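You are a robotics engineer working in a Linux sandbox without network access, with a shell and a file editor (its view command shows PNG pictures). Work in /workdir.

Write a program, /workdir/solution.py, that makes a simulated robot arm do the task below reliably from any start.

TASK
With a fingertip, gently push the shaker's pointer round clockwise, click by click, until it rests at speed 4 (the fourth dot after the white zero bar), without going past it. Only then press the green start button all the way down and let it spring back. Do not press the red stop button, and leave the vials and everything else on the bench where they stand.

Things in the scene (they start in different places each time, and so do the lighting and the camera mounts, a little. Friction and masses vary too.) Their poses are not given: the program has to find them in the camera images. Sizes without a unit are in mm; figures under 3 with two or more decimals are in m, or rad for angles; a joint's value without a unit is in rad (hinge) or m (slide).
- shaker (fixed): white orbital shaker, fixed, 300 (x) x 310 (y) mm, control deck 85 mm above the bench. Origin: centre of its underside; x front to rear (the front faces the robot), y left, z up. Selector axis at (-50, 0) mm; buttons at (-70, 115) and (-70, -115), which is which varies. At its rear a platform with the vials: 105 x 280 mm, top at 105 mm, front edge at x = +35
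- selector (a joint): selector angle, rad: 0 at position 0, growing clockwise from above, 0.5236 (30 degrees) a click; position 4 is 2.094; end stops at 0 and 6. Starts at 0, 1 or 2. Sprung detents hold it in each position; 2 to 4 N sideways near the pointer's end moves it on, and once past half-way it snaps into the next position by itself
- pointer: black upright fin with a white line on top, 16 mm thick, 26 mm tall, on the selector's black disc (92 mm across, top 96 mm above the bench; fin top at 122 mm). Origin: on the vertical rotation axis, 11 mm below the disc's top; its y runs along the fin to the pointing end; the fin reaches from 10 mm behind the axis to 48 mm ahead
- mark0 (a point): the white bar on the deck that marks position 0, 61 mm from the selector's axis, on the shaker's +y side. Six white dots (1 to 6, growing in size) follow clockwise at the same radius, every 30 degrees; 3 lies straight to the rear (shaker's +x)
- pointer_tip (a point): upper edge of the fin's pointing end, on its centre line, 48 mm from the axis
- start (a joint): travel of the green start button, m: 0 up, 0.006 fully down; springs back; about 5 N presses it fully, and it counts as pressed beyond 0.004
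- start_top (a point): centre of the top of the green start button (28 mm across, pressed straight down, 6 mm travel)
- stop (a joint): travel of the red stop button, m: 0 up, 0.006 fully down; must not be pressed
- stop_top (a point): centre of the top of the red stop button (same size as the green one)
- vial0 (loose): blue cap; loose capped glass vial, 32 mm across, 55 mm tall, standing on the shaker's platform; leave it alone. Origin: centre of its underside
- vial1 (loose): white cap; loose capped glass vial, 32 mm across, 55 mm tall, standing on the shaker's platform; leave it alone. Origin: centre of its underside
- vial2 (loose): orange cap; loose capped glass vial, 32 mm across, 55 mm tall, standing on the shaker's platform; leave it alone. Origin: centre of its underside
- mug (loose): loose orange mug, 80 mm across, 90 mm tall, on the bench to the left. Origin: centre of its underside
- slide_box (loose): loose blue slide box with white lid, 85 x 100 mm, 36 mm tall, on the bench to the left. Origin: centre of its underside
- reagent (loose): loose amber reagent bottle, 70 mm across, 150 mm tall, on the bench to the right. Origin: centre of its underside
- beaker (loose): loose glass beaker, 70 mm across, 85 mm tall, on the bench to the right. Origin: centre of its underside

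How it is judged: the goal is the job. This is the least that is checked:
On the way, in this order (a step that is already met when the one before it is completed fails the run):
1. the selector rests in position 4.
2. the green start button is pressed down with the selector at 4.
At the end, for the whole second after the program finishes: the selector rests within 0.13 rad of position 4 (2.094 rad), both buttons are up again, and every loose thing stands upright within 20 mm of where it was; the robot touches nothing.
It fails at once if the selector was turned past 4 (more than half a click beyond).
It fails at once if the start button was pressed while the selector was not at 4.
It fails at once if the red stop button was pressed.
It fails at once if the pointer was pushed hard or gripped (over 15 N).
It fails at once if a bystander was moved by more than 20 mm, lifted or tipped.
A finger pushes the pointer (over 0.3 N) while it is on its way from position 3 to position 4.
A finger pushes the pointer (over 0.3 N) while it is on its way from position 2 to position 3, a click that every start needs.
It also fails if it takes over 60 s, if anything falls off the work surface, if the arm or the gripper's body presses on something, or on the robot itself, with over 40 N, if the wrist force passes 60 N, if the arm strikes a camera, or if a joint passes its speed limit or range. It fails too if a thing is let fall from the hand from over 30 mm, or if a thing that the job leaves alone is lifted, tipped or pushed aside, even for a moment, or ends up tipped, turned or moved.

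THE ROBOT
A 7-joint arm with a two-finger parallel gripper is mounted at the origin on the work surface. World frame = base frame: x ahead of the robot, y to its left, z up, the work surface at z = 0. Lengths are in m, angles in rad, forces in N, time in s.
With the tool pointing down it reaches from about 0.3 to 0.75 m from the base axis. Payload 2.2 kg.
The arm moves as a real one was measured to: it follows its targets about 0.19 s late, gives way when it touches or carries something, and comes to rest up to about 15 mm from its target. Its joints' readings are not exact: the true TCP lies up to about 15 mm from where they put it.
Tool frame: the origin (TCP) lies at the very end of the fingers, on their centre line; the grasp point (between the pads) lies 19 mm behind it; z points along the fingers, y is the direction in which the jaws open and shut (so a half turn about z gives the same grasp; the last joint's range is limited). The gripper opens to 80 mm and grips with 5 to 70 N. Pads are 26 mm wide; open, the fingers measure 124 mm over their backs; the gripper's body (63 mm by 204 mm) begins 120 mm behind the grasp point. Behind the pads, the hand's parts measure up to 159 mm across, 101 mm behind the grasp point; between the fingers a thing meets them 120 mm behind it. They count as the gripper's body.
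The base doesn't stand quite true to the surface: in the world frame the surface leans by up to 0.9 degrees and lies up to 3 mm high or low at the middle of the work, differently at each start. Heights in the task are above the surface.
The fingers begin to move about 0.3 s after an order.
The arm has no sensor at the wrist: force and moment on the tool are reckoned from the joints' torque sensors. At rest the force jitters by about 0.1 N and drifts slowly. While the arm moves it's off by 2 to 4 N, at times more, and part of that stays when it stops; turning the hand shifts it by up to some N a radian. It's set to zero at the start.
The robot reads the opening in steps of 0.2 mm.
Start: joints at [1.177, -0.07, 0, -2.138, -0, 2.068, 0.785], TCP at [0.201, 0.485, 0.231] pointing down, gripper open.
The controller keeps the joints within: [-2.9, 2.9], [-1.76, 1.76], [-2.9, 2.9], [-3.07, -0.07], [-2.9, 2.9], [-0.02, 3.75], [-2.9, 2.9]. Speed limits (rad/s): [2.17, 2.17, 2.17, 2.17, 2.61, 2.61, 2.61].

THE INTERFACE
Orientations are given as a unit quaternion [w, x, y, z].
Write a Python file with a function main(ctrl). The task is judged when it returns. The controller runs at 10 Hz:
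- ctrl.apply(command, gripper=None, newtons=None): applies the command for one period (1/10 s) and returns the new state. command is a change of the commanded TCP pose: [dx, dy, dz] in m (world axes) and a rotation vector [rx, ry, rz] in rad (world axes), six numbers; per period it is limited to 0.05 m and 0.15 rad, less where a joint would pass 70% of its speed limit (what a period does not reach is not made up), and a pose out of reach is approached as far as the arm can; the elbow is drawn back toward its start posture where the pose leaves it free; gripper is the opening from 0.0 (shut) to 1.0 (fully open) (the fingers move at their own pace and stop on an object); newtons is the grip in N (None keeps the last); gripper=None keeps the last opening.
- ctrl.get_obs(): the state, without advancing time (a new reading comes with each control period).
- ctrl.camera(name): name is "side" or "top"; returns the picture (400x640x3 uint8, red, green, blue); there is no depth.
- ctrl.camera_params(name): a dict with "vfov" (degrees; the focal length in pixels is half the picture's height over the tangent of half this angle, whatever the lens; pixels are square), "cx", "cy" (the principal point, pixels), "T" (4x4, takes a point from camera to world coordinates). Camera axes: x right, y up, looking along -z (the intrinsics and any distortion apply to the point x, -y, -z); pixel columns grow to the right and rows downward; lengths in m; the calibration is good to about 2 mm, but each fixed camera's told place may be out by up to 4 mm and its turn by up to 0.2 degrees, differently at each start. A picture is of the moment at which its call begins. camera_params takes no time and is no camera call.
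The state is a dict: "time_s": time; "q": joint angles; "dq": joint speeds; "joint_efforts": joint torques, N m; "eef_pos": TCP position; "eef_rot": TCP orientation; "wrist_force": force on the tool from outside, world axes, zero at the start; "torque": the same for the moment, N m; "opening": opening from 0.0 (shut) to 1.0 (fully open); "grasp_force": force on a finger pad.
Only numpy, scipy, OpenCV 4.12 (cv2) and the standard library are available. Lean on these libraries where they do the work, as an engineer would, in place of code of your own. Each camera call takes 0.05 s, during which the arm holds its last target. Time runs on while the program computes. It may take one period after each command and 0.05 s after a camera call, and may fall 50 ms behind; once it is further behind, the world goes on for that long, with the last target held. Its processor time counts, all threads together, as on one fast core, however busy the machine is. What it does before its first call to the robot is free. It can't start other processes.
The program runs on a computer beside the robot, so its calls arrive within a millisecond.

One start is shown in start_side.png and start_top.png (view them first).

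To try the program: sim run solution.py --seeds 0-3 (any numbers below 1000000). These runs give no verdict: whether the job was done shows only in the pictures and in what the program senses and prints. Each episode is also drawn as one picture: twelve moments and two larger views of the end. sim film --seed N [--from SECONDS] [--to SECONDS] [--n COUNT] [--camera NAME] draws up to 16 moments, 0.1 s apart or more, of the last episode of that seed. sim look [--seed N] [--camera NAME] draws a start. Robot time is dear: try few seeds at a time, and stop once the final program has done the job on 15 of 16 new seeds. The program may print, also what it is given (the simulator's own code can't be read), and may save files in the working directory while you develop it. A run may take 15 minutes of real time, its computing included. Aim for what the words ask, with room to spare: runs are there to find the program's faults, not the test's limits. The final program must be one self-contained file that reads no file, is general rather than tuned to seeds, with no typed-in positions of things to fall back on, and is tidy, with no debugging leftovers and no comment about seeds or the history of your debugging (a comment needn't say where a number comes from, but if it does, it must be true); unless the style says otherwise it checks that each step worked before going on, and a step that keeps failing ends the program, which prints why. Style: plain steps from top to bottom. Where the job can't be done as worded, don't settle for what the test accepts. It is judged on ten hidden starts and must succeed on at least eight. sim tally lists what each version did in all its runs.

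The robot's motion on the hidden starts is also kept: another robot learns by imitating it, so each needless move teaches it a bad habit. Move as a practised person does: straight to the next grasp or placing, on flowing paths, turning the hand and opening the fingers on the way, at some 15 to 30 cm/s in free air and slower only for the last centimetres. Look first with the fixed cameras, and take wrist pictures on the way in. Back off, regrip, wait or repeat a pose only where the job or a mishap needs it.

View /workdir/start_side.png

View /workdir/start_top.png

```bash
cd /workdir; ls -la; sim --help; sim run --help; sim look --help; sim film --help; python3 -c "import cv2,scipy,numpy;print(cv2.__version__,scipy.__version__,numpy.__version__)"; nproc
```

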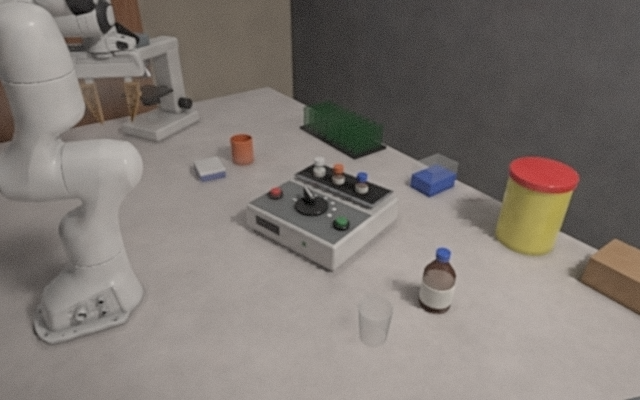

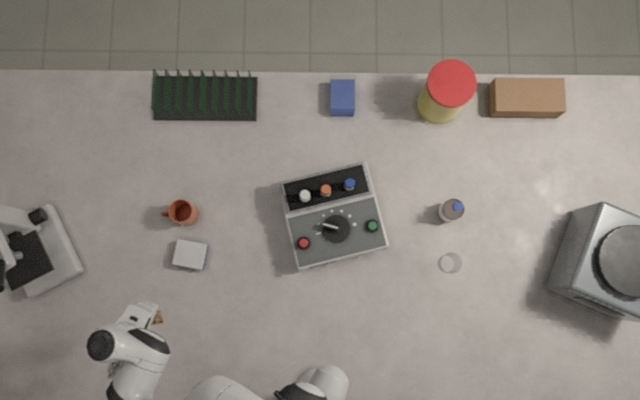

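```text
total 644
drwxr-xr-x  3 agent agent   4096 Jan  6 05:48 .
drwxr-xr-x 23 root  root    4096 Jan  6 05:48 ..
drwxr-xr-x  2 agent agent   4096 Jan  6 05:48 pics
-rw-r--r--  1 agent agent 352693 Jan  1  1970 start_side.png
-rw-r--r--  1 agent agent 287444 Jan  1  1970 start_top.png
usage: sim [-h] {run,look,film,tally} ...

positional arguments:
  {run,look,film,tally}

options:
  -h, --help            show this help message and exit
usage: sim run [-h] [--seeds SEEDS] [--film] program

positional arguments:
  program

options:
  -h, --help     show this help message and exit
  --seeds SEEDS
  --film
usage: sim look [-h] [--seed SEED] [--camera CAMERA]

options:
  -h, --help       show this help message and exit
  --seed SEED
  --camera CAMERA
usage: sim film [-h] [--seed SEED] [--from START] [--to STOP] [--n N]
                [--camera CAMERA]

options:
  -h, --help       show this help message and exit
  --seed SEED
  --from START
  --to STOP
  --n N
  --camera CAMERA
4.12.0 1.16.1 2.3.5
4
```

```bash
cd /workdir; mkdir -p data; cat > grab.py <<'E'
import numpy as np, pickle, time, os
def main(ctrl):
    d={}
    for n in ("top","side"):
        d[n]=[ctrl.camera(n) for _ in range(3)]; d[n+"_p"]=ctrl.camera_params(n)
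    d["obs"]=ctrl.get_obs()
    k=len(os.listdir("data"))
    pickle.dump(d,open(f"data/g{k}.pkl","wb"))
    print(k,d["top_p"],d["side_p"],d["obs"])
E
sim run grab.py --seeds 0-5; ls data pics; sim tally
```

```text
seed 0: ran (1.6 s)
  peaks (forces smoothed over 0.04 s; joint_speed as a share of its limit): {'wrist_N': 0.03, 'joint_speed': 0.0}
  printed:
    1 {'vfov': 40.172803223854295, 'cx': 320.211700126878, 'cy': 206.5241969336746, 'T': array([[-0.00590543,  0.99035239, -0.13844589,  0.33636654],
           [-0.99995326, -0.0069082 , -0.00676363, -0.02312222],
           [-0.00765479,  0.13839947,  0.9903469 ,  1.86788393],
           [ 0.        ,  0.        ,  0.        ,  1.        ]])} {'vfov': 47.789378133884654, 'cx': 316.10920223129654, 'cy': 192.72204168541668, 'T': array([[ 0.80321661,  0.28763378, -0.52164154, -0.07832174],
           [-0.5956736 ,  0.3937216 , -0.70011161, -0.90483688],
           [ 0.0040058 ,  0.87306936,  0.48757958,  0.72045604],
           [ 0.        ,  0.        ,  0.        ,  1.        ]])} {'time_s': 0.3, 'q': array([ 1.17699782e+00, -6.89830336e-02, -5.78751512e-07, -2.13790282e+00,
            1.70106494e-06,  2.06789017e+00,  7.84999996e-01]), 'dq': array([ 6.86022998e-04,  4.12845385e-04, -6.18301345e-04, -6.94458077e-04,
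           -2.95685509e-04,  8.22911091e-05, -2.54278474e-04]), 'joint_efforts': array([  0.0302845 , -27.96857645,  -0.18570467,  22.80204857,
             0.55524592,   2.40128736,   0.07835634]), 'eef_pos': array([0.20142424, 0.48477321, 0.23055253]), 'eef_rot': array([ 2.85138966e-04,  8.31775166e-01,  5.55112428e-01, -4.28631432e-04]), 'wrist_force': array([-0.03809098, -0.08023108, -0.03787252]), 'torque': array([-0.01673999,  0.00708706,  0.00085239]), 'grasp_force': 0.0, 'opening': 0.99927950310559}
seed 1: ran (1.6 s)
  peaks (forces smoothed over 0.04 s; joint_speed as a share of its limit): {'wrist_N': 0.03, 'joint_speed': 0.0}
  printed:
    3 {'vfov': 40.172803223854295, 'cx': 320.211700126878, 'cy': 206.5241969336746, 'T': array([[-2.01044061e-02,  9.91100528e-01, -1.31588591e-01,
             3.44325009e-01],
           [-9.99793904e-01, -2.03008982e-02, -1.51747452e-04,
             3.84399008e-03],
           [-2.82176356e-03,  1.31558420e-01,  9.91304403e-01,
             1.89083184e+00],
           [ 0.00000000e+00,  0.00000000e+00,  0.00000000e+00,
             1.00000000e+00]])} {'vfov': 47.789378133884654, 'cx': 316.10920223129654, 'cy': 192.72204168541668, 'T': array([[ 0.79234738,  0.33331258, -0.51096806, -0.06975705],
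           [-0.60920534,  0.38770477, -0.69177588, -0.88364335],
           [-0.03247285,  0.85941127,  0.51025266,  0.74800798],
           [ 0.        ,  0.        ,  0.        ,  1.        ]])} {'time_s': 0.3, 'q': array([ 1.17699587e+00, -6.89579292e-02, -1.74962468e-07, -2.13789568e+00,
           -5.61192167e-07,  2.06788679e+00,  7.84998961e-01]), 'dq': array([-1.73002901e-05, -6.34238386e-04, -4.37695255e-04, -8.32602203e-04,
           -1.06329657e-03,  3.52617444e-04,  4.22180586e-04]), 'joint_efforts': array([ -0.39049658, -27.72746124,  -0.46649827,  22.59482436,
             0.57478508,   2.32531913,   0.03981452]), 'eef_pos': array([0.20142524, 0.48477214, 0.23054237]), 'eef_rot': array([ 2.91900331e-04,  8.31775001e-01,  5.55112665e-01, -4.36948194e-04]), 'wrist_force': array([-0.06252989, -0.0060557 ,  0.0032121 ]), 'torque': array([ 0.00348229,  0.00042657, -0.00107216]), 'grasp_force': 0.0, 'opening': 0.99927950310559}
seed 2: ran (1.6 s)
  peaks (forces smoothed over 0.04 s; joint_speed as a share of its limit): {'wrist_N': 0.03, 'joint_speed': 0.0}
  printed:
    0 {'vfov': 40.172803223854295, 'cx': 320.211700126878, 'cy': 206.5241969336746, 'T': array([[ 1.48001812e-02,  9.89409956e-01, -1.44391461e-01,
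             3.25533614e-01],
           [-9.99857799e-01,  1.58119565e-02,  5.86205448e-03,
             5.26646924e-04],
           [ 8.08308657e-03,  1.44284169e-01,  9.89503281e-01,
             1.88984759e+00],
           [ 0.00000000e+00,  0.00000000e+00,  0.00000000e+00,
             1.00000000e+00]])} {'vfov': 47.789378133884654, 'cx': 316.10920223129654, 'cy': 192.72204168541668, 'T': array([[ 0.7911604 ,  0.30664103, -0.52918475, -0.0852646 ],
           [-0.61158273,  0.404621  , -0.67988853, -0.8894095 ],
           [ 0.00563754,  0.86154114,  0.50765646,  0.74915585],
           [ 0.        ,  0.        ,  0.        ,  1.        ]])} {'time_s': 0.3, 'q': array([ 1.17699971e+00, -6.89889791e-02, -7.88801506e-07, -2.13790605e+00,
            9.31304087e-07,  2.06788820e+00,  7.85000289e-01]), 'dq': array([-0.00010712, -0.00031504, -0.00063827,  0.00064409, -0.0007804 ,
           -0.00032686, -0.00019344]), 'joint_efforts': array([ -0.0829383 , -28.11375693,  -0.12676149,  22.70570265,
             0.55723549,   2.28316129,  -0.07123072]), 'eef_pos': array([0.20142306, 0.48477222, 0.23055398]), 'eef_rot': array([ 2.85206637e-04,  8.31774677e-01,  5.55113162e-01, -4.28135704e-04]), 'wrist_force': array([ 0.02907568, -0.09109855, -0.06408126]), 'torque': array([ 0.00664019,  0.00327345, -0.00470382]), 'grasp_force': 0.0, 'opening': 0.99927950310559}
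seed 3: ran (1.6 s)
  peaks (forces smoothed over 0.04 s; joint_speed as a share of its limit): {'wrist_N': 0.03, 'joint_speed': 0.0}
  printed:
    2 {'vfov': 40.172803223854295, 'cx': 320.211700126878, 'cy': 206.5241969336746, 'T': array([[ 0.02327004,  0.99032237, -0.13682147,  0.31564875],
           [-0.99970058,  0.02201456, -0.01068224, -0.00488129],
           [-0.0075668 ,  0.13702908,  0.99053812,  1.886283  ],
           [ 0.        ,  0.        ,  0.        ,  1.        ]])} {'vfov': 47.789378133884654, 'cx': 316.10920223129654, 'cy': 192.72204168541668, 'T': array([[ 0.79270435,  0.27952492, -0.54174315, -0.10958617],
           [-0.60928406,  0.39217972, -0.68917922, -0.87994797],
           [ 0.01981791,  0.87639083,  0.48119265,  0.70859202],
           [ 0.        ,  0.        ,  0.        ,  1.        ]])} {'time_s': 0.3, 'q': array([ 1.17695124e+00, -6.89857647e-02, -1.19364426e-06, -2.13790455e+00,
            2.41583455e-06,  2.06788941e+00,  7.85000474e-01]), 'dq': array([ 0.0002864 ,  0.00031527, -0.00012192, -0.00039125,  0.00021717,
           -0.00028667,  0.00014091]), 'joint_efforts': array([  0.32970958, -28.0454623 ,   0.21218842,  22.58969548,
             0.53028016,   2.332179  ,   0.11102272]), 'eef_pos': array([0.20144669, 0.48476314, 0.23055309]), 'eef_rot': array([ 2.84782742e-04,  8.31788492e-01,  5.55092460e-01, -4.28723237e-04]), 'wrist_force': array([-0.09408916,  0.03925917,  0.00977915]), 'torque': array([ 0.00241994, -0.00192885,  0.0054928 ]), 'grasp_force': 0.0, 'opening': 0.99927950310559}
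seed 4: ran (1.6 s)
  peaks (forces smoothed over 0.04 s; joint_speed as a share of its limit): {'wrist_N': 0.05, 'joint_speed': 0.0}
  printed:
    4 {'vfov': 40.172803223854295, 'cx': 320.211700126878, 'cy': 206.5241969336746, 'T': array([[ 0.01319587,  0.99053577, -0.13661906,  0.33819276],
           [-0.99989894,  0.01234928, -0.00704243, -0.00550876],
           [-0.00528863,  0.13669818,  0.99059863,  1.89737722],
           [ 0.        ,  0.        ,  0.        ,  1.        ]])} {'vfov': 47.789378133884654, 'cx': 316.10920223129654, 'cy': 192.72204168541668, 'T': array([[ 0.82148606,  0.29789092, -0.48623209, -0.05656706],
           [-0.57020945,  0.42214809, -0.70473554, -0.90869748],
           [-0.00467237,  0.85618456,  0.51664899,  0.76480251],
           [ 0.        ,  0.        ,  0.        ,  1.        ]])} {'time_s': 0.3, 'q': array([ 1.17699944e+00, -6.89547428e-02, -3.11696469e-07, -2.13789516e+00,
            1.59025955e-07,  2.06788768e+00,  7.84999537e-01]), 'dq': array([-6.68134603e-05, -2.92350178e-04, -5.15433993e-05, -4.91068544e-04,
           -1.84490962e-04,  3.22754891e-04, -1.46077530e-04]), 'joint_efforts': array([-3.02608557e-01, -2.76449972e+01, -3.21409846e-01,  2.27569166e+01,
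            5.20012364e-01,  2.37858112e+00,  1.87064713e-02]), 'eef_pos': array([0.20142349, 0.48477306, 0.23054102]), 'eef_rot': array([ 2.92125950e-04,  8.31774306e-01,  5.55113707e-01, -4.37862888e-04]), 'wrist_force': array([ 0.058635  , -0.07168197,  0.08799842]), 'torque': array([-0.00755891, -0.00264603,  0.00154352]), 'grasp_force': 0.0, 'opening': 0.99927950310559}
seed 5: ran (1.6 s)
  peaks (forces smoothed over 0.04 s; joint_speed as a share of its limit): {'wrist_N': 0.03, 'joint_speed': 0.0}
  printed:
    5 {'vfov': 40.172803223854295, 'cx': 320.211700126878, 'cy': 206.5241969336746, 'T': array([[-1.47747878e-02,  9.90699354e-01, -1.35264541e-01,
             3.30285355e-01],
           [-9.99886791e-01, -1.50242415e-02, -8.23506644e-04,
            -9.43371342e-03],
           [-2.84809464e-03,  1.35237061e-01,  9.90809177e-01,
             1.87849937e+00],
           [ 0.00000000e+00,  0.00000000e+00,  0.00000000e+00,
             1.00000000e+00]])} {'vfov': 47.789378133884654, 'cx': 316.10920223129654, 'cy': 192.72204168541668, 'T': array([[ 0.78794909,  0.3176934 , -0.52745344, -0.09466604],
           [-0.61492815,  0.36202404, -0.7005726 , -0.89687255],
           [-0.03161647,  0.87636151,  0.48061513,  0.73146614],
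           [ 0.        ,  0.        ,  0.        ,  1.        ]])} {'time_s': 0.3, 'q': array([ 1.17700179e+00, -6.89916012e-02,  1.74160294e-06, -2.13790710e+00,
            4.21074340e-07,  2.06789042e+00,  7.84999376e-01]), 'dq': array([0.00011276, 0.00066643, 0.00038247, 0.00131167, 0.00057267,
           0.00057884, 0.00035894]), 'joint_efforts': array([ -0.2387842 , -28.0591208 ,  -0.2575697 ,  22.65602663,
             0.58904977,   2.51626473,   0.12021503]), 'eef_pos': array([0.20142115, 0.48477357, 0.23055506]), 'eef_rot': array([ 2.84414570e-04,  8.31773080e-01,  5.55115557e-01, -4.26386222e-04]), 'wrist_force': array([ 0.00917929, -0.04039357, -0.02399978]), 'torque': array([-0.01334022,  0.00344913,  0.00903859]), 'grasp_force': 0.0, 'opening': 0.99927950310559}
6 run
data:
g0.pkl
g1.pkl
g2.pkl
g3.pkl
g4.pkl
g5.pkl

pics:
version 1, grab.py: 6 runs, on seeds 0-5; peak wrist force 0 N, highest fall 0 mm, largest shift of a thing to be left alone 0 mm
The program as it stands hasn't run.
```

```bash
cd /workdir; cat > v.py <<'E'
import pickle,cv2,numpy as np
def proj(p,P):
    T=p['T'];c=(np.atleast_2d(P)-T[:3,3])@T[:3,:3];f=200/np.tan(np.radians(p['vfov'])/2)
    return np.c_[p['cx']+f*c[:,0]/-c[:,2],p['cy']-f*c[:,1]/-c[:,2]]
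for n in ('top','side'):
    t=[]
    for k in range(6):
        d=pickle.load(open(f'data/g{k}.pkl','rb'))
        u,v=proj(d[n+'_p'],[.55,0,.085])[0].astype(int)
        w=90 if n=='top' else 110
        im=d[n][0][v-75:v+75,u-w:u+w]
        t.append(cv2.resize(im,None,fx=3.5,fy=3.5,interpolation=cv2.INTER_CUBIC))
        print(np.std(d[n][0].astype(float)-d[n][1]))
    cv2.imwrite(f'pics/{n}.png',np.vstack([np.hstack(t[:3]),np.hstack(t[3:])])[:,:,::-1])
E
python3 v.py
```

View /workdir/pics/top.png

View /workdir/pics/side.png

```text
2.1914967085424633
1.8415088702206384
1.9530642098803566
2.0087479513138238
1.9671361585392708
2.3023374128142144
3.813116762441247
3.994257715131854
3.770803486531703
4.908099938678403
4.176284123782591
3.770217838934179
```

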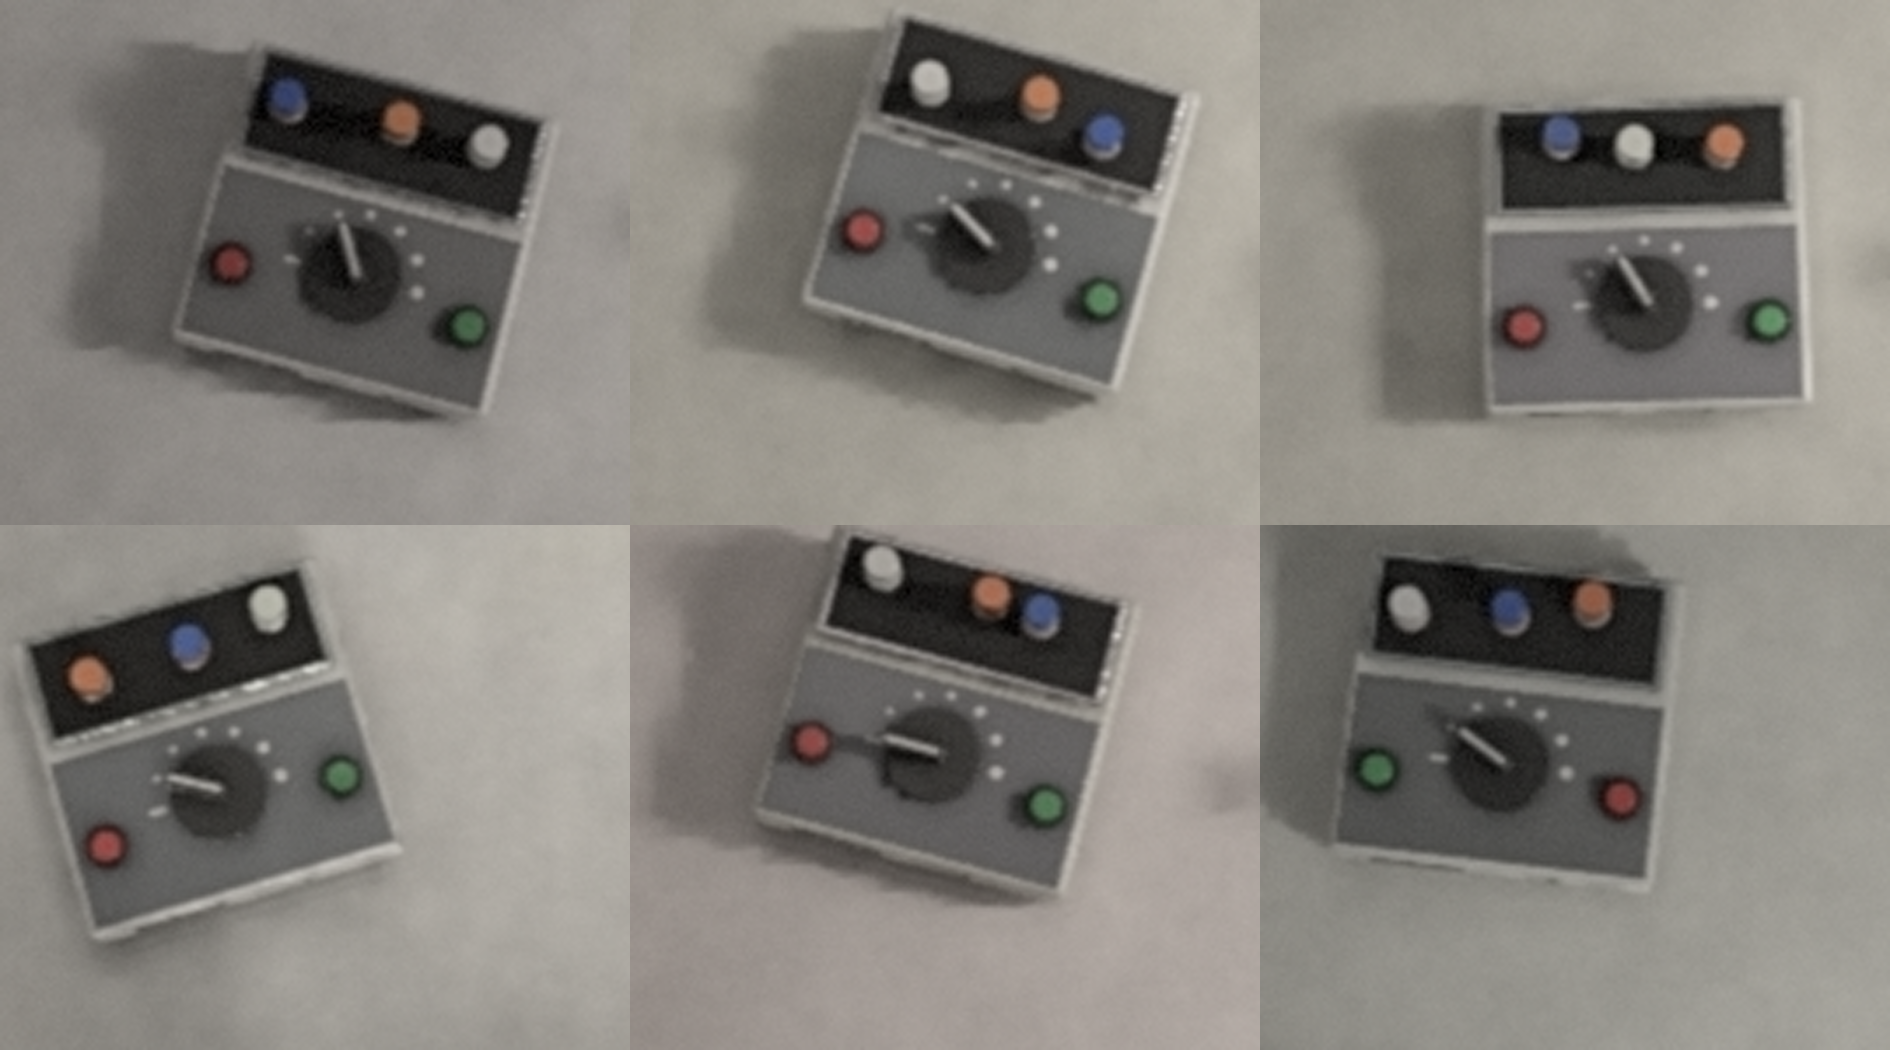

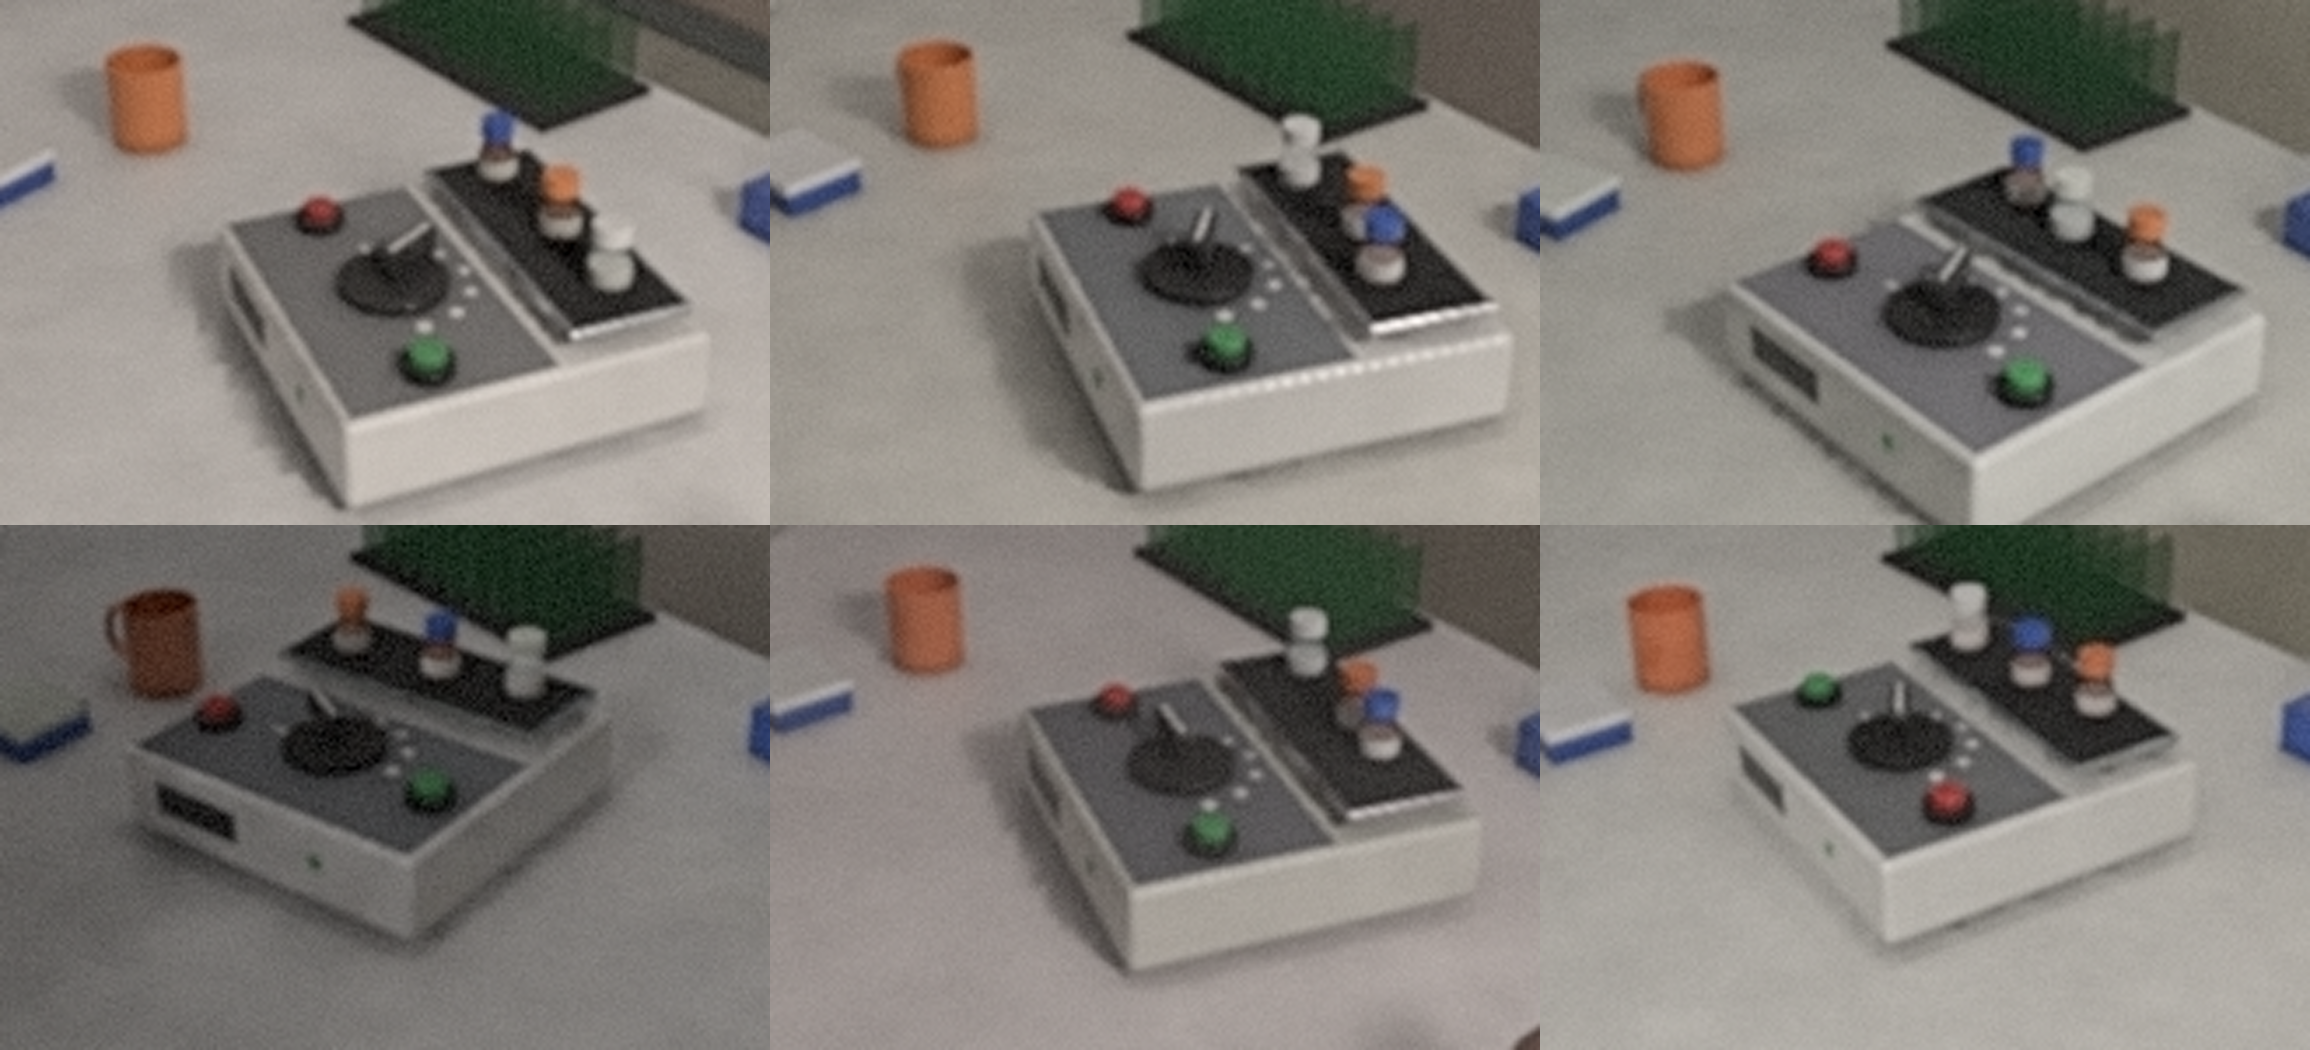

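```bash
cd /workdir; cat > ex1.py <<'E'
import numpy as np, pickle
from scipy.spatial.transform import Rotation as R
def main(ctrl):
    o=ctrl.get_obs(); p=o['eef_pos'].copy(); r=R.from_quat(o['eef_rot'],scalar_first=True)
    log=[];shots=[]
    def go(p1,r1,T,hold=8):
        nonlocal p,r
        p0,r0=p.copy(),r; n=int(T*10); rv=(r1*r0.inv()).as_rotvec()
        for i in range(1,n+hold+1):
            s=min(1,i/n); s=s*s*(3-2*s)
            pn=p0+s*(np.array(p1)-p0); rn=R.from_rotvec(s*rv)*r0
            o=ctrl.apply(np.r_[pn-p,(rn*r.inv()).as_rotvec()],gripper=0.0); p,r=pn,rn
            log.append((p.copy(),r.as_quat(),o))
        shots.append((ctrl.get_obs(),ctrl.camera('top'),ctrl.camera('side')))
        o=ctrl.get_obs();print(np.round(o['eef_pos']-p,4),np.round(o['wrist_force'],2),np.round(o['q'],2),np.round((R.from_quat(o['eef_rot'],scalar_first=True)*r.inv()).as_rotvec(),3))
    down=lambda yaw,tx=0,ty=0:R.from_rotvec(np.radians([tx,ty,0]))*R.from_euler('z',yaw,degrees=True)*R.from_euler('x',np.pi)
    go(p,r,.5,8)
    go([.5,.05,.2],down(0),2.5)
    go([.5,.05,.2],down(0,0,-25),1)
    go([.5,.05,.2],down(90,-20,0),1.5)
    go([.5,.05,.2],down(0,0,15),1.5)
    go([.3,-.48,.42],down(-35),3)
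    go([.3,-.48,.42],down(-125),1.5)
    pickle.dump((log,shots,ctrl.camera_params('top'),ctrl.camera_params('side')),open('data/ex1.pkl','wb'))
E
sim run ex1.py --seeds 0
cat > v2.py <<'E'
import pickle,cv2,numpy as np
def proj(p,P):
    T=p['T'];c=(np.atleast_2d(P)-T[:3,3])@T[:3,:3];f=200/np.tan(np.radians(p['vfov'])/2)
    return np.c_[p['cx']+f*c[:,0]/-c[:,2],p['cy']-f*c[:,1]/-c[:,2]]
log,shots,pt,ps=pickle.load(open('data/ex1.pkl','rb'))
rows=[]
for j,p in ((1,pt),(2,ps)):
    t=[]
    for s in shots:
        u,v=proj(p,s[0]['eef_pos'])[0]
        oy=0 if j==1 else -35
        M=np.array([[4,0,240-4*u],[0,4,260-4*(v+oy)]])
        im=cv2.warpAffine(s[j],M,(480,520),flags=cv2.INTER_CUBIC); cv2.circle(im,(240,260-4*oy),2,(0,255,0),-1)
        t.append(im)
    t.append(t[0]*0)
    cv2.imwrite(f'pics/f{j}.png',np.vstack([np.hstack(t[:4]),np.hstack(t[4:])])[:,:,::-1])
E
python3 v2.py; ls pics
```

View /workdir/pics/f1.png

View /workdir/pics/f2.png

```text
seed 0: ran (19.1 s)
  peaks (forces smoothed over 0.04 s; joint_speed as a share of its limit): {'wrist_N': 0.8, 'joint_speed': 0.57}
  printed:
    [0. 0. 0.] [ 0.08 -0.09 -0.05] [ 1.18 -0.07  0.   -2.14  0.    2.07  0.79] [ 0. -0. -0.]
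    [-0.006  -0.0044 -0.0016] [ 1.51 -2.11 -1.16] [ 0.38 -0.12 -0.28 -2.28 -0.05  2.15  0.91] [-0.013  0.006  0.014]
    [ 0.0015 -0.001  -0.0044] [ 3.61 -1.61 -0.15] [ 0.19 -0.36 -0.09 -2.7  -0.2   2.76  1.04] [-0.008  0.02   0.008]
    [-0.0022  0.0043 -0.0046] [-3.09 -0.68 -0.84] [ 0.34 -0.05 -0.07 -2.22 -0.34  2.08 -0.25] [ 0.049 -0.039 -0.083]
    [-0.     -0.0049 -0.004 ] [ 1.39 -2.01 -1.15] [ 0.19  0.1  -0.1  -2.    0.01  1.87  0.91] [-0.033 -0.038 -0.034]
    [-0.0021 -0.0014 -0.004 ] [ 1.7  -5.82 -1.45] [-0.7  -0.01 -0.31 -1.6  -0.02  1.63  0.46] [-0.04  -0.01  -0.069]
    [ 0.0016  0.0013 -0.0045] [-3.82 -8.58 -0.89] [-0.86  0.02 -0.14 -1.55 -0.02  1.59  1.99] [-0.02   0.01  -0.028]
seed 0 drawn, picture: /workdir/pics/film_7_0.png
1 run
f1.png
f2.png
film_7_0.png
side.png
top.png
```

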